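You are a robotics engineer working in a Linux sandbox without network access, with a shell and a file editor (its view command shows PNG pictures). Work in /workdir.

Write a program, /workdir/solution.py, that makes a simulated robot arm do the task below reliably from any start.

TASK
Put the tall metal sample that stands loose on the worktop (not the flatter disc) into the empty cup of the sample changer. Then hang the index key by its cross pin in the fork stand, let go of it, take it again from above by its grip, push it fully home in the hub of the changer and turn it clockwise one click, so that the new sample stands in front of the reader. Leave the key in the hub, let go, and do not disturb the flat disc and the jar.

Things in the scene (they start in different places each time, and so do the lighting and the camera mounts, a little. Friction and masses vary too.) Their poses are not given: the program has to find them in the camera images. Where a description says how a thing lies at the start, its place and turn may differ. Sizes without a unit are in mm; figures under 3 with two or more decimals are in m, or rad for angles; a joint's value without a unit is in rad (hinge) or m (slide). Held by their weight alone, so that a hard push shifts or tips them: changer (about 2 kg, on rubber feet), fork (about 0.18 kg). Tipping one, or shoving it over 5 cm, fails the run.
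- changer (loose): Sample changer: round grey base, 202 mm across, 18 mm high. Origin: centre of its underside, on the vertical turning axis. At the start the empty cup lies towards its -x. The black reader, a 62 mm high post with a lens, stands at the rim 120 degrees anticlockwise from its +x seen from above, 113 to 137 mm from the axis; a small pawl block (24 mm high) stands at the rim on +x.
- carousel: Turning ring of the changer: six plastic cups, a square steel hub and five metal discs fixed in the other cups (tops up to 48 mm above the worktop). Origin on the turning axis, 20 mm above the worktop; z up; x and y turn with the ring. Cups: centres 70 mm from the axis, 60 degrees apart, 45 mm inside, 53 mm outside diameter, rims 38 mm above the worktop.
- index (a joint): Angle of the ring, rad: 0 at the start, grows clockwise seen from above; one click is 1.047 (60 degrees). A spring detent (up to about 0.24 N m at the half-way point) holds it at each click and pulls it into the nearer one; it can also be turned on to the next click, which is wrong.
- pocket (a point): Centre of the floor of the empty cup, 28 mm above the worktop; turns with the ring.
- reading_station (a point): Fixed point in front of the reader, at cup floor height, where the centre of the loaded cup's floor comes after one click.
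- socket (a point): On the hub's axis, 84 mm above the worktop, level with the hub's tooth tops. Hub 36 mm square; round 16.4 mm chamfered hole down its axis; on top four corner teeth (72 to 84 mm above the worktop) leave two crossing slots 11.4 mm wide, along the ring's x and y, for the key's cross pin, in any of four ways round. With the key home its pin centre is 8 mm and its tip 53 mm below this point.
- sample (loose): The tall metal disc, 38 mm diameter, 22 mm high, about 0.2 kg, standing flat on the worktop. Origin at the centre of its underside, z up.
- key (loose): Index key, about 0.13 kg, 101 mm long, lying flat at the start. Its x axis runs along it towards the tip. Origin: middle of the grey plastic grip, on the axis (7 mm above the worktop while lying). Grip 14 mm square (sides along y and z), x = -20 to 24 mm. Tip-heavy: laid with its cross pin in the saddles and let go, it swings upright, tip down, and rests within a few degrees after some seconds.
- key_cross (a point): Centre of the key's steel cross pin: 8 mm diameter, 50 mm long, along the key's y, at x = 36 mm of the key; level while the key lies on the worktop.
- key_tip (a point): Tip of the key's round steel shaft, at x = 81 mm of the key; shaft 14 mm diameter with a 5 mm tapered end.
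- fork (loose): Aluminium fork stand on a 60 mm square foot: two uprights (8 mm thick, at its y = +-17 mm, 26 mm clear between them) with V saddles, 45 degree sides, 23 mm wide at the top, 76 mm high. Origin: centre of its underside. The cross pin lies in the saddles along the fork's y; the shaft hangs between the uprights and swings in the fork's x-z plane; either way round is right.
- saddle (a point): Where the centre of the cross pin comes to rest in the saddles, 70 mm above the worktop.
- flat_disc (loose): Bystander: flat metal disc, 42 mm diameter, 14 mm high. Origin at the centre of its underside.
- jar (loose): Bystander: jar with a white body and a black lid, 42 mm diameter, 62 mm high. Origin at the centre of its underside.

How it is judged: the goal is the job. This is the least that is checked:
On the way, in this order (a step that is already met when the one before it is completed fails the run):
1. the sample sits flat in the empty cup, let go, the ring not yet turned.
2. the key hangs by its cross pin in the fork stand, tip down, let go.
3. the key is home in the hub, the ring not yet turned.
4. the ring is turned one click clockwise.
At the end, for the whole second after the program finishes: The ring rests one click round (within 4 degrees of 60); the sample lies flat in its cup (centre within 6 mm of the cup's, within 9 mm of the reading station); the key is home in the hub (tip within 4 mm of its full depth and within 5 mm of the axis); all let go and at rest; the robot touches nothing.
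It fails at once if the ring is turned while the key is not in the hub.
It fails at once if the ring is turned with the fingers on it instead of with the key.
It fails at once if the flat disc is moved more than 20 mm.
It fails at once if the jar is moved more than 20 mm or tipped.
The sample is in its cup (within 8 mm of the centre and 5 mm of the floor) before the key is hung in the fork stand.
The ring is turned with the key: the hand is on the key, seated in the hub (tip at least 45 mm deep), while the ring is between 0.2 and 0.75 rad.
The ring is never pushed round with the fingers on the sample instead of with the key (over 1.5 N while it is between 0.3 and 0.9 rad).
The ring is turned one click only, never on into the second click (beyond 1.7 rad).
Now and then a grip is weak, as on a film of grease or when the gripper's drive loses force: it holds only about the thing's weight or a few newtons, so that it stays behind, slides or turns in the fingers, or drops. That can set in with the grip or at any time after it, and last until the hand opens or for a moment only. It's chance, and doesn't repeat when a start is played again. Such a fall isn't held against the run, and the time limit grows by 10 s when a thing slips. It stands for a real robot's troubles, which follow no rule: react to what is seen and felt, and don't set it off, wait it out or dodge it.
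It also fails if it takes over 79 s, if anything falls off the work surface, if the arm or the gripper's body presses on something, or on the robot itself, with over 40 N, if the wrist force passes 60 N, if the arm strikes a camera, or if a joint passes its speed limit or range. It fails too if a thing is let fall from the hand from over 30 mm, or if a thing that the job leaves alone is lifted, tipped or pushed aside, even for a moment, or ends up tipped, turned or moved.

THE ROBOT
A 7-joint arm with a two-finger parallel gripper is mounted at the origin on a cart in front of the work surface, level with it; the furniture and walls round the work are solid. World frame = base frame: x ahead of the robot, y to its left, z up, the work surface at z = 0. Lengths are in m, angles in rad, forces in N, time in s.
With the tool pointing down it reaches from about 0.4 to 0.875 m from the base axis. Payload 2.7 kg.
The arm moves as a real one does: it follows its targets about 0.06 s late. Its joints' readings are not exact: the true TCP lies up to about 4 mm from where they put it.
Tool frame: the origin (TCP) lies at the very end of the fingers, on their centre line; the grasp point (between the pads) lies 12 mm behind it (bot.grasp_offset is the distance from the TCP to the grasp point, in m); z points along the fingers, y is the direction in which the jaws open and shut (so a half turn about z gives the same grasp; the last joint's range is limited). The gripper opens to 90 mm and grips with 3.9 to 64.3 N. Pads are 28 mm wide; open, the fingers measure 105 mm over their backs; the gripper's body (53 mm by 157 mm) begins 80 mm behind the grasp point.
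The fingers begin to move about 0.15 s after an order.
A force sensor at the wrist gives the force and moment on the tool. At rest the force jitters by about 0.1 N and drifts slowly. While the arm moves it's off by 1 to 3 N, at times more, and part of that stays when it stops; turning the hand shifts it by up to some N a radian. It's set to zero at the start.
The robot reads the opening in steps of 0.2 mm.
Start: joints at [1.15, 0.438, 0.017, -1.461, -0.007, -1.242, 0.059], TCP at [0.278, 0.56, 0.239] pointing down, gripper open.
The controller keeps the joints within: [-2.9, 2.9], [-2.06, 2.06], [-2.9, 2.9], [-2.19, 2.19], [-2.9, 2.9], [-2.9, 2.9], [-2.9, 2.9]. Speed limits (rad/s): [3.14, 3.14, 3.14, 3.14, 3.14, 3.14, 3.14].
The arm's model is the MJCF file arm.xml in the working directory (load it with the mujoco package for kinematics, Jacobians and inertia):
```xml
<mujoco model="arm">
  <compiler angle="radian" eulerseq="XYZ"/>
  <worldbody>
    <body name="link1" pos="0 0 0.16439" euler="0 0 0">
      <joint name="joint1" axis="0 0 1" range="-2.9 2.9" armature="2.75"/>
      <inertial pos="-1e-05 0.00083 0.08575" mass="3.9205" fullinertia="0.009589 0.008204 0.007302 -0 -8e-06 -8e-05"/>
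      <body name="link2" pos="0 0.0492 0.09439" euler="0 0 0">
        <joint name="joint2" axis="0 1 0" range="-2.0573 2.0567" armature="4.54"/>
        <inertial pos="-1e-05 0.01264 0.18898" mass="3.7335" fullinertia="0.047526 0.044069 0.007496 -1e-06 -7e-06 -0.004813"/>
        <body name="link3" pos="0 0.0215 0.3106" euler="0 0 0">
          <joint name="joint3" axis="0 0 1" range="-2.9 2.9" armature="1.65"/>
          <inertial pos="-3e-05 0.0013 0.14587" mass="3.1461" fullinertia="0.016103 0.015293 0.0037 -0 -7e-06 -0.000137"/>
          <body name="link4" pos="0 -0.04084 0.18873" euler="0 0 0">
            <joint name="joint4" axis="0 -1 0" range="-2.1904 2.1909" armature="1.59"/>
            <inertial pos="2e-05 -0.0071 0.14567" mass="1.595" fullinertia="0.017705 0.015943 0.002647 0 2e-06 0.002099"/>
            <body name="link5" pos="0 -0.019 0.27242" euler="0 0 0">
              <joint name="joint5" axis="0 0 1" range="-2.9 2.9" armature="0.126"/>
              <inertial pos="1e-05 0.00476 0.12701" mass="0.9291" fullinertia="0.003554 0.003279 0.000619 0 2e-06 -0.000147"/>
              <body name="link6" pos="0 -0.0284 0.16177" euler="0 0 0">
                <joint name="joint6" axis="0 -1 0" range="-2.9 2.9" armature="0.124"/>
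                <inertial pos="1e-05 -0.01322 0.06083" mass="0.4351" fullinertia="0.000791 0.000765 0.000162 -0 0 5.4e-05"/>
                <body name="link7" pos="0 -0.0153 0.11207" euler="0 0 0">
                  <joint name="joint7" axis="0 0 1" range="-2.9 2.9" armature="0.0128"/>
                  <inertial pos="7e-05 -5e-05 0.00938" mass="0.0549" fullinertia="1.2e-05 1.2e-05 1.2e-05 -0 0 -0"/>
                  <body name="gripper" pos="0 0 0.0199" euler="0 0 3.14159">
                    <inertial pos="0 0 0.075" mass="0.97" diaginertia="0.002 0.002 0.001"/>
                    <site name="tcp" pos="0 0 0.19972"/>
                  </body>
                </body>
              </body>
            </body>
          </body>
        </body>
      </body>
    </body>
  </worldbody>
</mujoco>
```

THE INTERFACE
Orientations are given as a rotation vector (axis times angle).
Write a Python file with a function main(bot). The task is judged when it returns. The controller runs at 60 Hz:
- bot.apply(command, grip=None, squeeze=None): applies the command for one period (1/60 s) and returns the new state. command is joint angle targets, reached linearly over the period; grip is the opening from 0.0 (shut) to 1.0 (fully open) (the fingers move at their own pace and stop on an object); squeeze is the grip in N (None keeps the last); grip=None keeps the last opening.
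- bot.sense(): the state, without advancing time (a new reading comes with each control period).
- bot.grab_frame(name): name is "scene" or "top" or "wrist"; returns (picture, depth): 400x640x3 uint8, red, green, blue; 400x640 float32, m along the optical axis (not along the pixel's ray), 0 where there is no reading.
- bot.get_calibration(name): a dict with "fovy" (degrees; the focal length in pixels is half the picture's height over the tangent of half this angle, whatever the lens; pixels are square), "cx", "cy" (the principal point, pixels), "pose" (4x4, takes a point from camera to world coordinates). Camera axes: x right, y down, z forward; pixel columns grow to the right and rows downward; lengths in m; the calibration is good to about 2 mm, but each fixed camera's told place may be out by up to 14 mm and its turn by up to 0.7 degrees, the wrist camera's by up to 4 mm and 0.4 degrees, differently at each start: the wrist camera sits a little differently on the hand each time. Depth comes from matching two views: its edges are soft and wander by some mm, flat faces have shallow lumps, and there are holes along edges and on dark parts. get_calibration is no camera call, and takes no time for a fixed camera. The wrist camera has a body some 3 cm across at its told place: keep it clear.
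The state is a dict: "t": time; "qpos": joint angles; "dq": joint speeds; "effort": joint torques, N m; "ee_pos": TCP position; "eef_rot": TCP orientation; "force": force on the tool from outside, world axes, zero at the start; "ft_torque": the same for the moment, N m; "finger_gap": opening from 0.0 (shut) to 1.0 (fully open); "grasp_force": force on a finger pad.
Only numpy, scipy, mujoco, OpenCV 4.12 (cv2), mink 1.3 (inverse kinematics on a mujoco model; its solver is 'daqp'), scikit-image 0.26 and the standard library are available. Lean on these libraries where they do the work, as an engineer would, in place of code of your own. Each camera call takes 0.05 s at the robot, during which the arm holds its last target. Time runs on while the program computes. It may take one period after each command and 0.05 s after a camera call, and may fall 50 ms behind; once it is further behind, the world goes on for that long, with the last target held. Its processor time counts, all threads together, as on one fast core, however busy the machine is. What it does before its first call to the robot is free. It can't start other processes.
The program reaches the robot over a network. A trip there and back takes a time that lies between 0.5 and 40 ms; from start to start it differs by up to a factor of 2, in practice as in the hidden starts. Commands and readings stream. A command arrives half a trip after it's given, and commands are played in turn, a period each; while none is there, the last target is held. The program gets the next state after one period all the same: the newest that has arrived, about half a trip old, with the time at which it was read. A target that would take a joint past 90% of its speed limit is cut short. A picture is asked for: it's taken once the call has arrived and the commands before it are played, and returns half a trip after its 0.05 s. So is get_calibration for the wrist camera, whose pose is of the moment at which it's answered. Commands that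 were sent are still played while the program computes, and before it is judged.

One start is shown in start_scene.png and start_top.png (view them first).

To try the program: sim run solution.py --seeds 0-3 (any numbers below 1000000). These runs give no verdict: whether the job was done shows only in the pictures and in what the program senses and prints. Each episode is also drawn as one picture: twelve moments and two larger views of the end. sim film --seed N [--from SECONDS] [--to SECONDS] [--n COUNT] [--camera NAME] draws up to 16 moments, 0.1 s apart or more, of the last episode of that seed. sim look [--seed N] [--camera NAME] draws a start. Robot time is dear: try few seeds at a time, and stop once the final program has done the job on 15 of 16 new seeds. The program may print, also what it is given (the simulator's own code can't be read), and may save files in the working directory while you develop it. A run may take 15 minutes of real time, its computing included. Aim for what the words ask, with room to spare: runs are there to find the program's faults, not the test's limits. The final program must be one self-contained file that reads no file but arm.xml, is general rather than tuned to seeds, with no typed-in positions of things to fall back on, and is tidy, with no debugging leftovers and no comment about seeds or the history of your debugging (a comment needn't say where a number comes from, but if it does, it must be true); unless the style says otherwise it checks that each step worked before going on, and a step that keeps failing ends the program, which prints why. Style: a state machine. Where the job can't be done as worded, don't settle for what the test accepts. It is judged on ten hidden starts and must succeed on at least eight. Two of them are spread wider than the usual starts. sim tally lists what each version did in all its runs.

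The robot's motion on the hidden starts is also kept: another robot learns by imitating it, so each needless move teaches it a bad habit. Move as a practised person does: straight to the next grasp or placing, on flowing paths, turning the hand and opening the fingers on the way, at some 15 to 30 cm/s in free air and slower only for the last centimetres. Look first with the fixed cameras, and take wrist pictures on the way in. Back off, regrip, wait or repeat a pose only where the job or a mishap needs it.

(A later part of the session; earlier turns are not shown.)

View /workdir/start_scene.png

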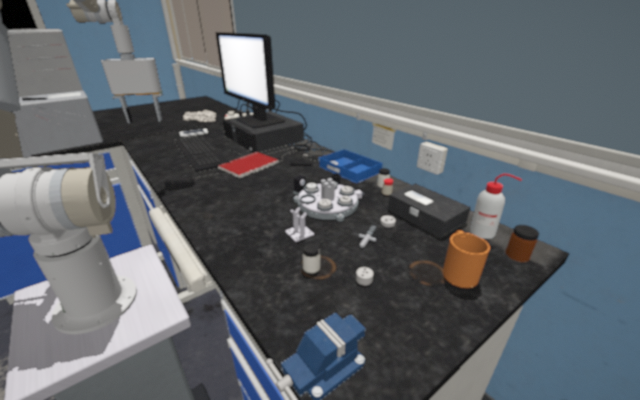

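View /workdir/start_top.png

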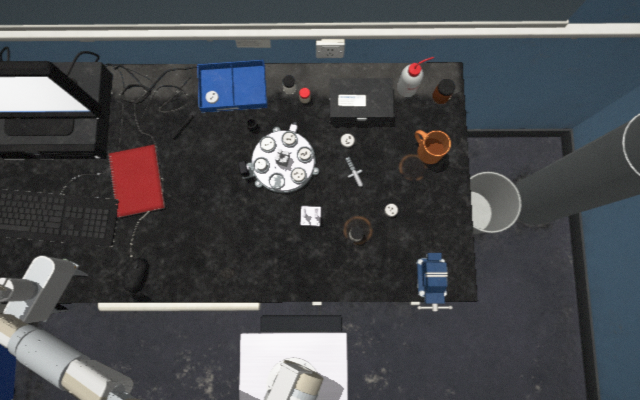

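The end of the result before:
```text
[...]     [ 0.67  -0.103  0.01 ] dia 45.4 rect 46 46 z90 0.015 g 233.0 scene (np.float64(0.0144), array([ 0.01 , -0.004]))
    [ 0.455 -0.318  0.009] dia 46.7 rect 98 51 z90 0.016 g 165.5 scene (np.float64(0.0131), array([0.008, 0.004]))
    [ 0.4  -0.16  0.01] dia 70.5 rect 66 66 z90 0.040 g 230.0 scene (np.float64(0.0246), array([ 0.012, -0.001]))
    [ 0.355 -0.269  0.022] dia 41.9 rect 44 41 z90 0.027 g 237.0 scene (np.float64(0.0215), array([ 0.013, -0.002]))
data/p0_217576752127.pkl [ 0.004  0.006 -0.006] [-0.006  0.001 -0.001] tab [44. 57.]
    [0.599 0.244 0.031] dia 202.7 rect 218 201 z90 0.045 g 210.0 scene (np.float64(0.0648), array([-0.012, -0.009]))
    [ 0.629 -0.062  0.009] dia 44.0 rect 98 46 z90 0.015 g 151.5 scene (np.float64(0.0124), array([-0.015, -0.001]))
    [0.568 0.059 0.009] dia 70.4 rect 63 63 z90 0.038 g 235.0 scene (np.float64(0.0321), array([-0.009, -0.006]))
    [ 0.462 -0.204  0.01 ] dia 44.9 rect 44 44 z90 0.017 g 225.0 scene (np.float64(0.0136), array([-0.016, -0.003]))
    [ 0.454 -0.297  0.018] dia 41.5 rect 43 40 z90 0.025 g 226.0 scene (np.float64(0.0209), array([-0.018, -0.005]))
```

```bash
cd /workdir; cat > dev/base.py <<'E'
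import numpy as np, cv2, mujoco, mink
from scipy.spatial.transform import Rotation
DT=1/60
def down(yaw):
    c,s=np.cos(yaw),np.sin(yaw)
    return np.array([[c,s,0],[s,-c,0],[0,0,-1.]])
class Arm:
    def __init__(s,bot,model):
        s.bot=bot; s.model=model; s.cfg=mink.Configuration(model)
        s.task=mink.FrameTask('tcp','site',position_cost=1.0,orientation_cost=0.3,lm_damping=1e-3)
        s.post=mink.PostureTask(model,cost=np.array([0,0,.02,0,0,0,0.])); s.post.set_target(np.zeros(7))
        s.lim=[mink.ConfigurationLimit(model,min_distance_from_limits=0.01)]
        s.state=bot.sense(); s.cfg.update(s.state['qpos'])
        R=Rotation.from_rotvec(s.state['eef_rot']).as_matrix()
        s.pose=np.r_[s.state['ee_pos'],np.arctan2(R[1,0],R[0,0])]
        s.log=[]; s.grip=1.; s.sq=30
    def tick(s):
        s.task.set_target(mink.SE3.from_rotation_and_translation(mink.SO3.from_matrix(down(s.pose[3])),s.pose[:3]))
        for _ in range(2):
            s.cfg.integrate_inplace(mink.solve_ik(s.cfg,[s.task,s.post],DT,'daqp',damping=1e-6,limits=s.lim),DT)
        s.state=s.bot.apply(s.cfg.q,grip=s.grip,squeeze=s.sq); s.log.append((s.pose.copy(),s.state))
    def move(s,g,T=None):
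        a=s.pose.copy(); g=np.array(g,float)
        T=T or max(np.linalg.norm(g[:3]-a[:3])/.25,abs(g[3]-a[3])/1.2,.5)
        n=int(T*60)
        for i in range(1,n+1):
            u=i/n; s.pose=a+(g-a)*u**3*(10-15*u+6*u*u); s.tick()
    def wait(s,T):
        for i in range(int(T*60)): s.tick()
def cloud(dep,c,T):
    f=200/np.tan(np.radians(c['fovy'])/2); v,u=np.mgrid[:400,:640]
    P=np.stack([(u-c['cx'])/f*dep,(v-c['cy'])/f*dep,dep],-1)
    return P@T[:3,:3].T+T[:3,3]
def level(dep,c):
    T=c['pose'].copy(); P=cloud(dep,c,T)[::3,::3][dep[::3,::3]>0]
    r=np.hypot(P[:,0],P[:,1]); P=P[(r<.9)&(P[:,0]>.35)&(abs(P[:,2])<.04)]
    A=np.c_[P[:,:2],np.ones(len(P))]; w=np.array([0,0,np.median(P[:,2])])
    for tol in (.015,.008,.005,.005):
        k=abs(P[:,2]-A@w)<tol; w=np.linalg.lstsq(A[k],P[k,2],rcond=None)[0]
    n=np.array([-w[0],-w[1],1]);n/=np.linalg.norm(n)
    h=n@(T[:3,3]-[0,0,w[2]])
    T[:3,:3]=Rotation.from_rotvec(np.cross(n,[0,0,1])).as_matrix()@T[:3,:3]; T[2,3]=h
    return T,w
def crude(im,dep,c):
    T,w=level(dep,c); P=cloud(dep,c,T); g=im.min(2); out={}
    n,lab,st,cen=cv2.connectedComponentsWithStats((g>100).astype(np.uint8))
    for i in range(1,n):
        m=(lab==i)&(dep>0)
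        if m.sum()<80: continue
        p=P[m]; x=np.median(p,0)
        if not(.35<np.hypot(*x[:2])<.78 and x[0]>.33 and -.01<x[2]<.05):continue
        d=2000*np.median(dep[m])/495*np.sqrt(st[i,4]/np.pi)
        e=np.linalg.eigvalsh(np.cov(p[:,:2].T))
        if d>150: out['changer']=x
        elif d>60: out['fork']=x
        elif e[1]>4*e[0]: out['key']=x
        elif 39<d<43.5: out['sample']=x
    return out
E
cat > dev/probe1.py <<'E'
import sys; sys.path.insert(0,'/workdir/dev')
from base import *
import pickle,time
model=mujoco.MjModel.from_xml_path('arm.xml')
def main(bot):
    a=Arm(bot,model); shots=[]
    def shot(tag,n='wrist'):
        t0=a.state['t']; f=bot.grab_frame(n); s=bot.sense(); c=bot.get_calibration(n); shots.append((tag,f,c,s,t0)); return f,c
    f,c=shot('top','top'); shot('scene','scene'); shot('start')
    o=crude(*f,c); print(o)
    for name,z in (('changer',.15),('fork',.13),('key',.10),('sample',.10)):
        x=o[name]; az=np.arctan2(x[1],x[0])
        a.move([x[0],x[1],.15,az]); a.move([x[0],x[1],z,az],.5); a.wait(.3); shot(name+'0')
        if name=='changer':
            for k,dy in enumerate((np.pi/2,-np.pi/2)):
                a.move([x[0],x[1],z,az+dy]); a.wait(.3); shot(name+str(k+1))
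        if name=='sample':
            a.move([x[0],x[1],z,az+np.pi/2]); a.wait(.3); shot(name+'1')
            a.grip=.5; a.wait(1); shot('half'); a.grip=0; a.wait(1); shot('shut')
        else: a.move([x[0],x[1],.15,a.pose[3]],.4)
    pickle.dump((shots,a.log),open('data/p1_%d.pkl'%(time.time()*1e3%1e9),'wb'))
E
sim run dev/probe1.py --seeds 0-1
cat > dev/v3.py <<'E'
import numpy as np, pickle, glob, cv2,sys
for k,f in enumerate(sorted(glob.glob('data/p1*'))):
    shots,log=pickle.load(open(f,'rb')); r=[]
    for tag,(im,dep),c,s,t0 in shots:
        if tag in ('changer0','fork0','key0','sample0'):
            z=cv2.applyColorMap(np.clip((dep-.18)/.2*255,0,255).astype(np.uint8),cv2.COLORMAP_TURBO); z[dep==0]=0
            r.append(np.hstack([im[...,::-1],z]))
    cv2.imwrite(f'm{k}.png',np.vstack(r))
E
python dev/v3.py
```

View /workdir/m0.png

View /workdir/m1.png

```text
seed 0: ran (20.21 s)
  peaks (forces smoothed over 0.04 s; joint_speed as a share of its limit): {'wrist_N': 2.07, 'joint_speed': 0.88}
  printed:
    {'changer': array([0.61076283, 0.11841855, 0.02962629]), 'key': array([ 0.70367667, -0.06719113,  0.00843474]), 'fork': array([ 0.49356611, -0.05422332,  0.00786684]), 'sample': array([ 0.4537857 , -0.39286245,  0.01875885])}
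seed 1: ran (19.71 s)
  peaks (forces smoothed over 0.04 s; joint_speed as a share of its limit): {'wrist_N': 2.0, 'joint_speed': 0.72}
  printed:
    {'sample': array([ 0.66672919, -0.14279746,  0.01649023]), 'key': array([ 0.53785421, -0.38578402,  0.01073164]), 'changer': array([0.46272796, 0.22657862, 0.03051714]), 'fork': array([ 0.40508441, -0.14651816,  0.01142535])}
seed 0 drawn, picture: /workdir/pics/film_22_0.png
seed 1 drawn, picture: /workdir/pics/film_22_1.png
2 run
```

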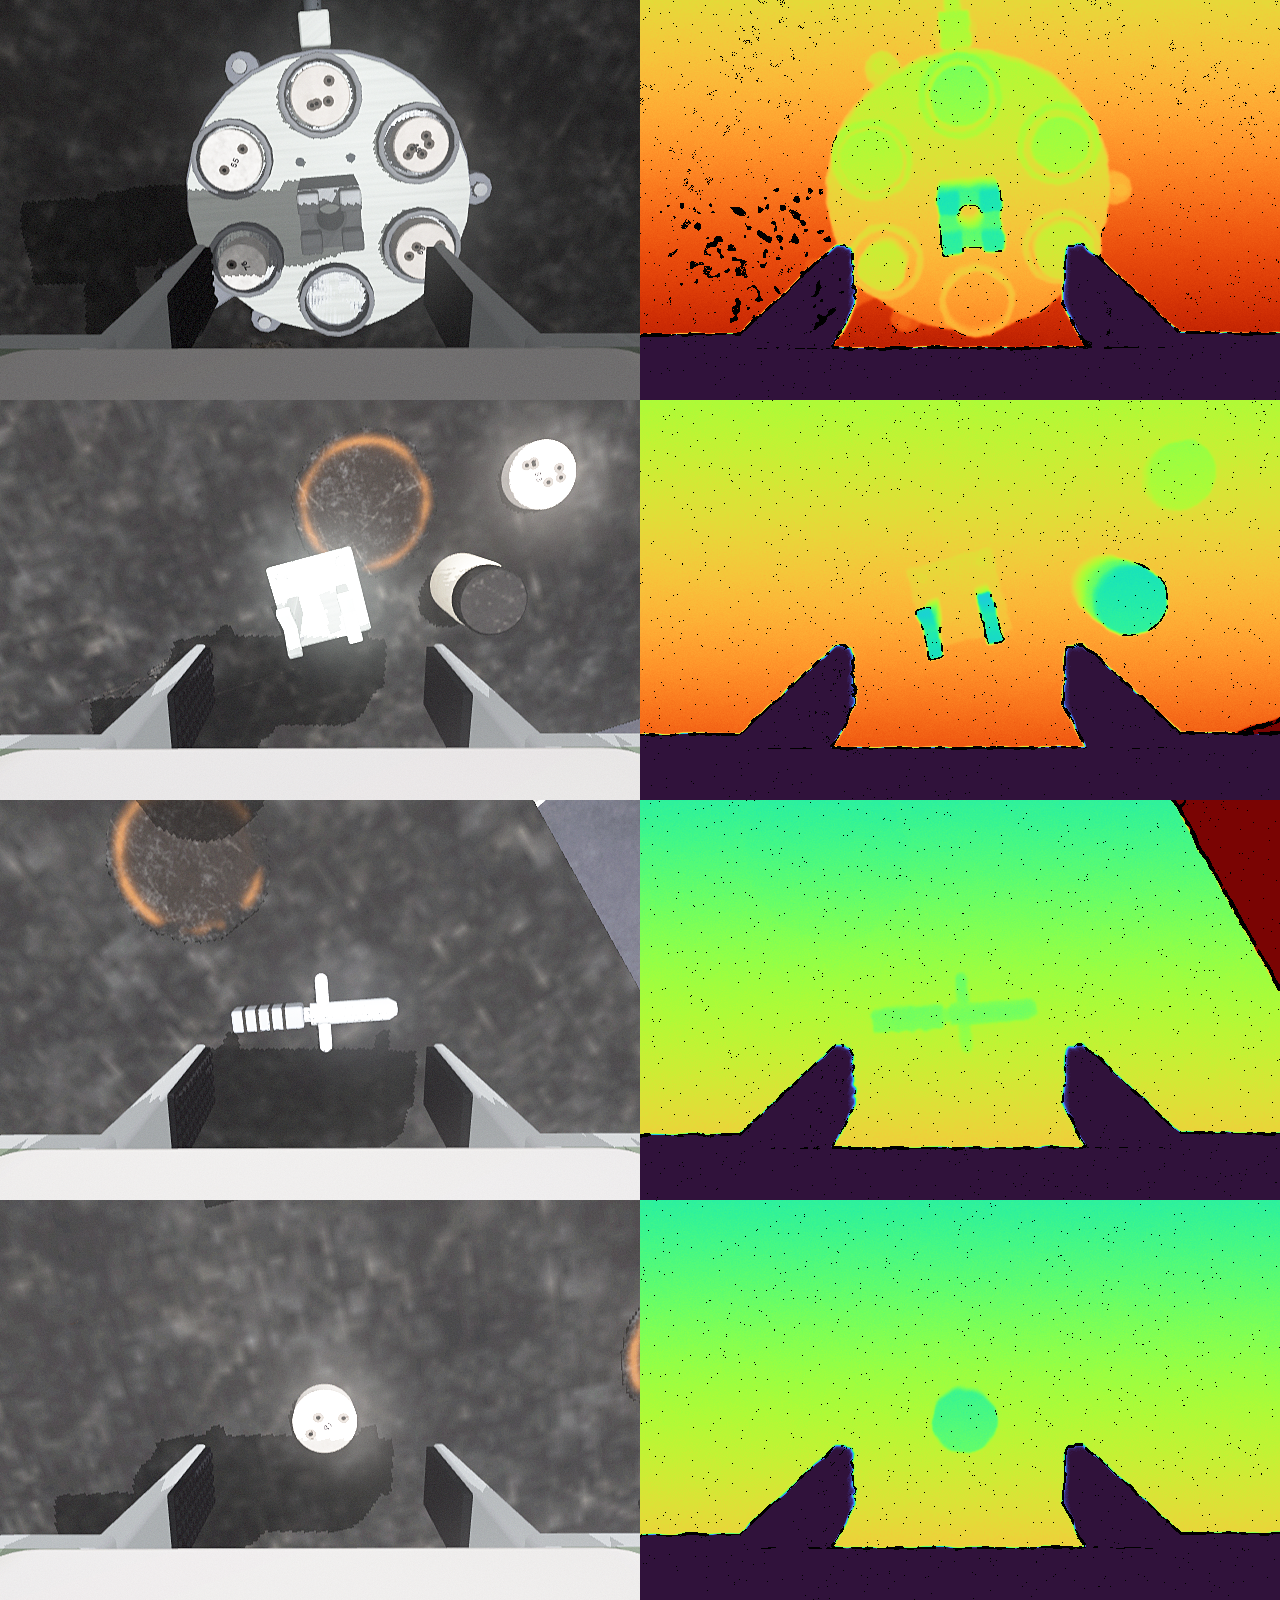

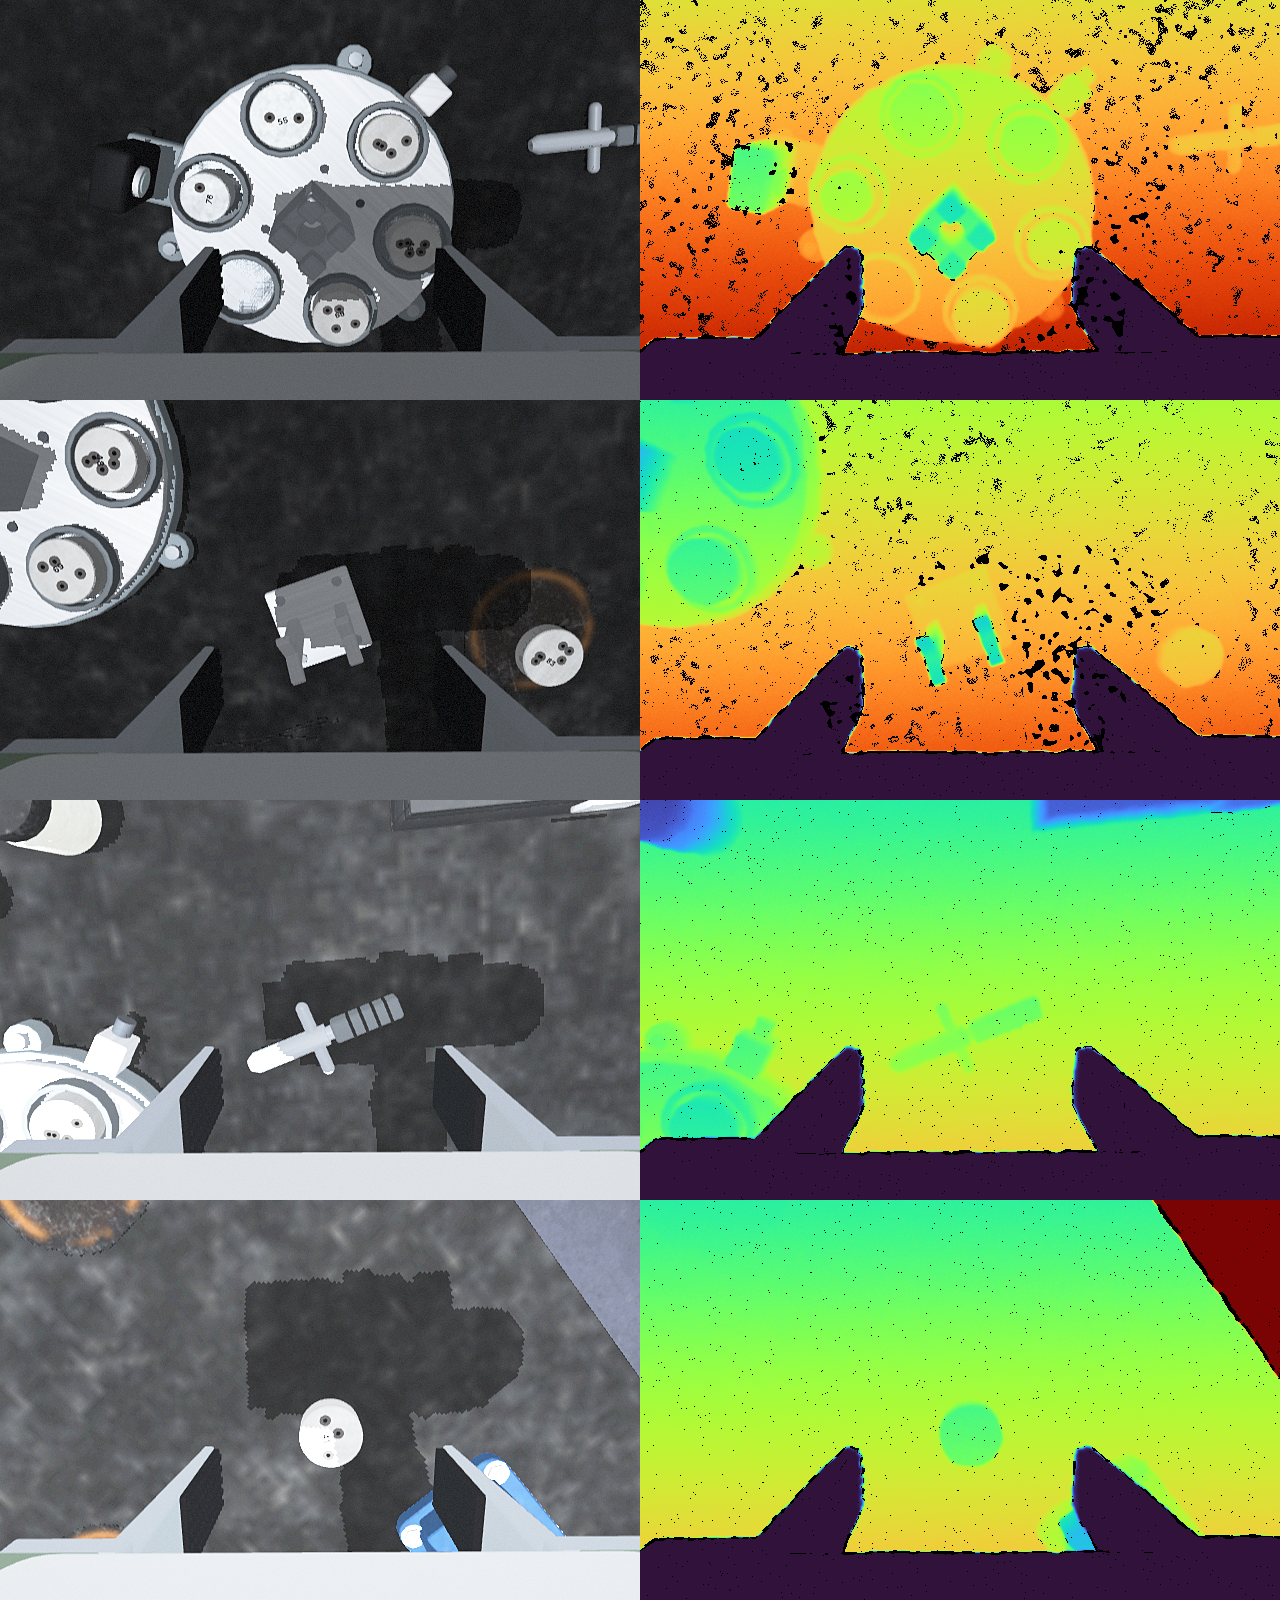

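```bash
cd /workdir; cat > dev/v4.py <<'E'
import sys; sys.path.insert(0,'dev')
from base import *
import pickle,glob
np.set_printoptions(precision=4,suppress=True,linewidth=200)
tiles=[]
for k,f in enumerate(sorted(glob.glob('data/p1*'))):
    shots,log=pickle.load(open(f,'rb')); row=[]
    for tag,(im,dep),c,s,t0 in shots[3:]:
        T,w=level(dep,c); P=cloud(dep,c,c['pose']); m=(dep>0)&(abs(P[...,2]-P[...,0]*w[0]-P[...,1]*w[1]-w[2])<.004)
        res=(P[...,2]-P[...,0]*w[0]-P[...,1]*w[1]-w[2])[m]
        print(tag,'slope',w[:2],'dz',c['pose'][2,3]-T[2,3],'rms',res.std().round(5),'t',t0,s['t'],s['ee_pos'])
        if tag in('changer0','fork0','key0'):
            P=cloud(dep,c,T)
            z=cv2.applyColorMap(np.clip((P[...,2]+.005)/(.095 if tag!='key0' else .025)*255,0,255).astype(np.uint8),cv2.COLORMAP_TURBO); z[dep==0]=0
            row.append(np.vstack([im[150:330,230:420,::-1],z[150:330,230:420]]))
    tiles.append(np.hstack(row))
    print('track',np.array([l[1]['ee_pos']-l[0][:3] for l in log])[-1])
cv2.imwrite('m.png',cv2.resize(np.vstack(tiles),None,fx=2.5,fy=2.5,interpolation=cv2.INTER_NEAREST))
r=[]
for tag,(im,dep),c,s,t0 in shots:
    if tag in('sample1','half','shut'):
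        z=cv2.applyColorMap(np.clip((dep-.08)/.14*255,0,255).astype(np.uint8),cv2.COLORMAP_TURBO); z[dep==0]=0
        r.append(np.vstack([im[230:370,90:570,::-1],z[230:370,90:570]]))
cv2.imwrite('m2.png',cv2.resize(np.vstack(r[:1]+r[2:]),None,fx=3,fy=3,interpolation=cv2.INTER_NEAREST))
E
python dev/v4.py
```

View /workdir/m.png

View /workdir/m2.png

View /workdir/pics/film_22_0.png

```text
changer0 slope [0.0005 0.0036] dz 0.0024719914408478094 rms 0.00078 t 2.5083 2.5667 [0.4627 0.2267 0.15  ]
changer1 slope [ 0.0016 -0.0004] dz 0.0023275480098874923 rms 0.00081 t 4.1667 4.2167 [0.4627 0.2266 0.15  ]
changer2 slope [0.0042 0.0054] dz 0.0021663421612835854 rms 0.0008 t 7.1417 7.1917 [0.4627 0.2266 0.15  ]
fork0 slope [0.0031 0.002 ] dz 0.0021953084977783255 rms 0.00079 t 9.8917 9.95 [ 0.4052 -0.1472  0.1297]
key0 slope [0.0046 0.0003] dz 0.003374719934309711 rms 0.00076 t 12.2333 12.2833 [ 0.5383 -0.3856  0.0996]
sample0 slope [0.0026 0.0015] dz 0.0033678538090234356 rms 0.00072 t 14.5917 14.6417 [ 0.6672 -0.1428  0.0993]
sample1 slope [ 0.001  -0.0031] dz 0.003065196601309439 rms 0.00074 t 16.2417 16.3 [ 0.6664 -0.1427  0.0987]
half slope [ 0.001 -0.003] dz 0.00306611569811166 rms 0.00074 t 17.3 17.35 [ 0.6671 -0.1423  0.1   ]
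shut slope [ 0.0011 -0.0029] dz 0.003064293421195241 rms 0.00074 t 18.3583 18.4083 [ 0.6671 -0.1424  0.1001]
track [0.0004 0.0005 0.    ]
changer0 slope [0.0012 0.0069] dz 0.004658293928627433 rms 0.0008 t 3.1917 3.2417 [0.6107 0.1188 0.1499]
changer1 slope [-0.002  -0.0018] dz 0.004356317272344978 rms 0.00079 t 4.8417 4.9 [0.6107 0.1181 0.1501]
changer2 slope [0.01   0.0033] dz 0.00441592720747408 rms 0.0008 t 7.8167 7.8667 [0.6108 0.118  0.1501]
fork0 slope [0.0023 0.0063] dz 0.003869765065280417 rms 0.00079 t 10.1167 10.175 [ 0.4934 -0.0547  0.1302]
key0 slope [0.0033 0.006 ] dz 0.004981829142004679 rms 0.00075 t 12.2083 12.2583 [ 0.7036 -0.067   0.0997]
sample0 slope [0.0068 0.0031] dz 0.004484321331663599 rms 0.00073 t 15.0917 15.15 [ 0.4539 -0.3933  0.1005]
sample1 slope [-0.0019  0.0013] dz 0.004193116030226152 rms 0.00074 t 16.75 16.8 [ 0.4539 -0.3933  0.1005]
half slope [-0.0017  0.0014] dz 0.004213093933781276 rms 0.00074 t 17.8 17.85 [ 0.4537 -0.3923  0.0994]
shut slope [-0.0018  0.0014] dz 0.0042042950069142715 rms 0.00074 t 18.8583 18.9083 [ 0.4537 -0.3923  0.0994]
track [-0.0001  0.0006 -0.0006]
```

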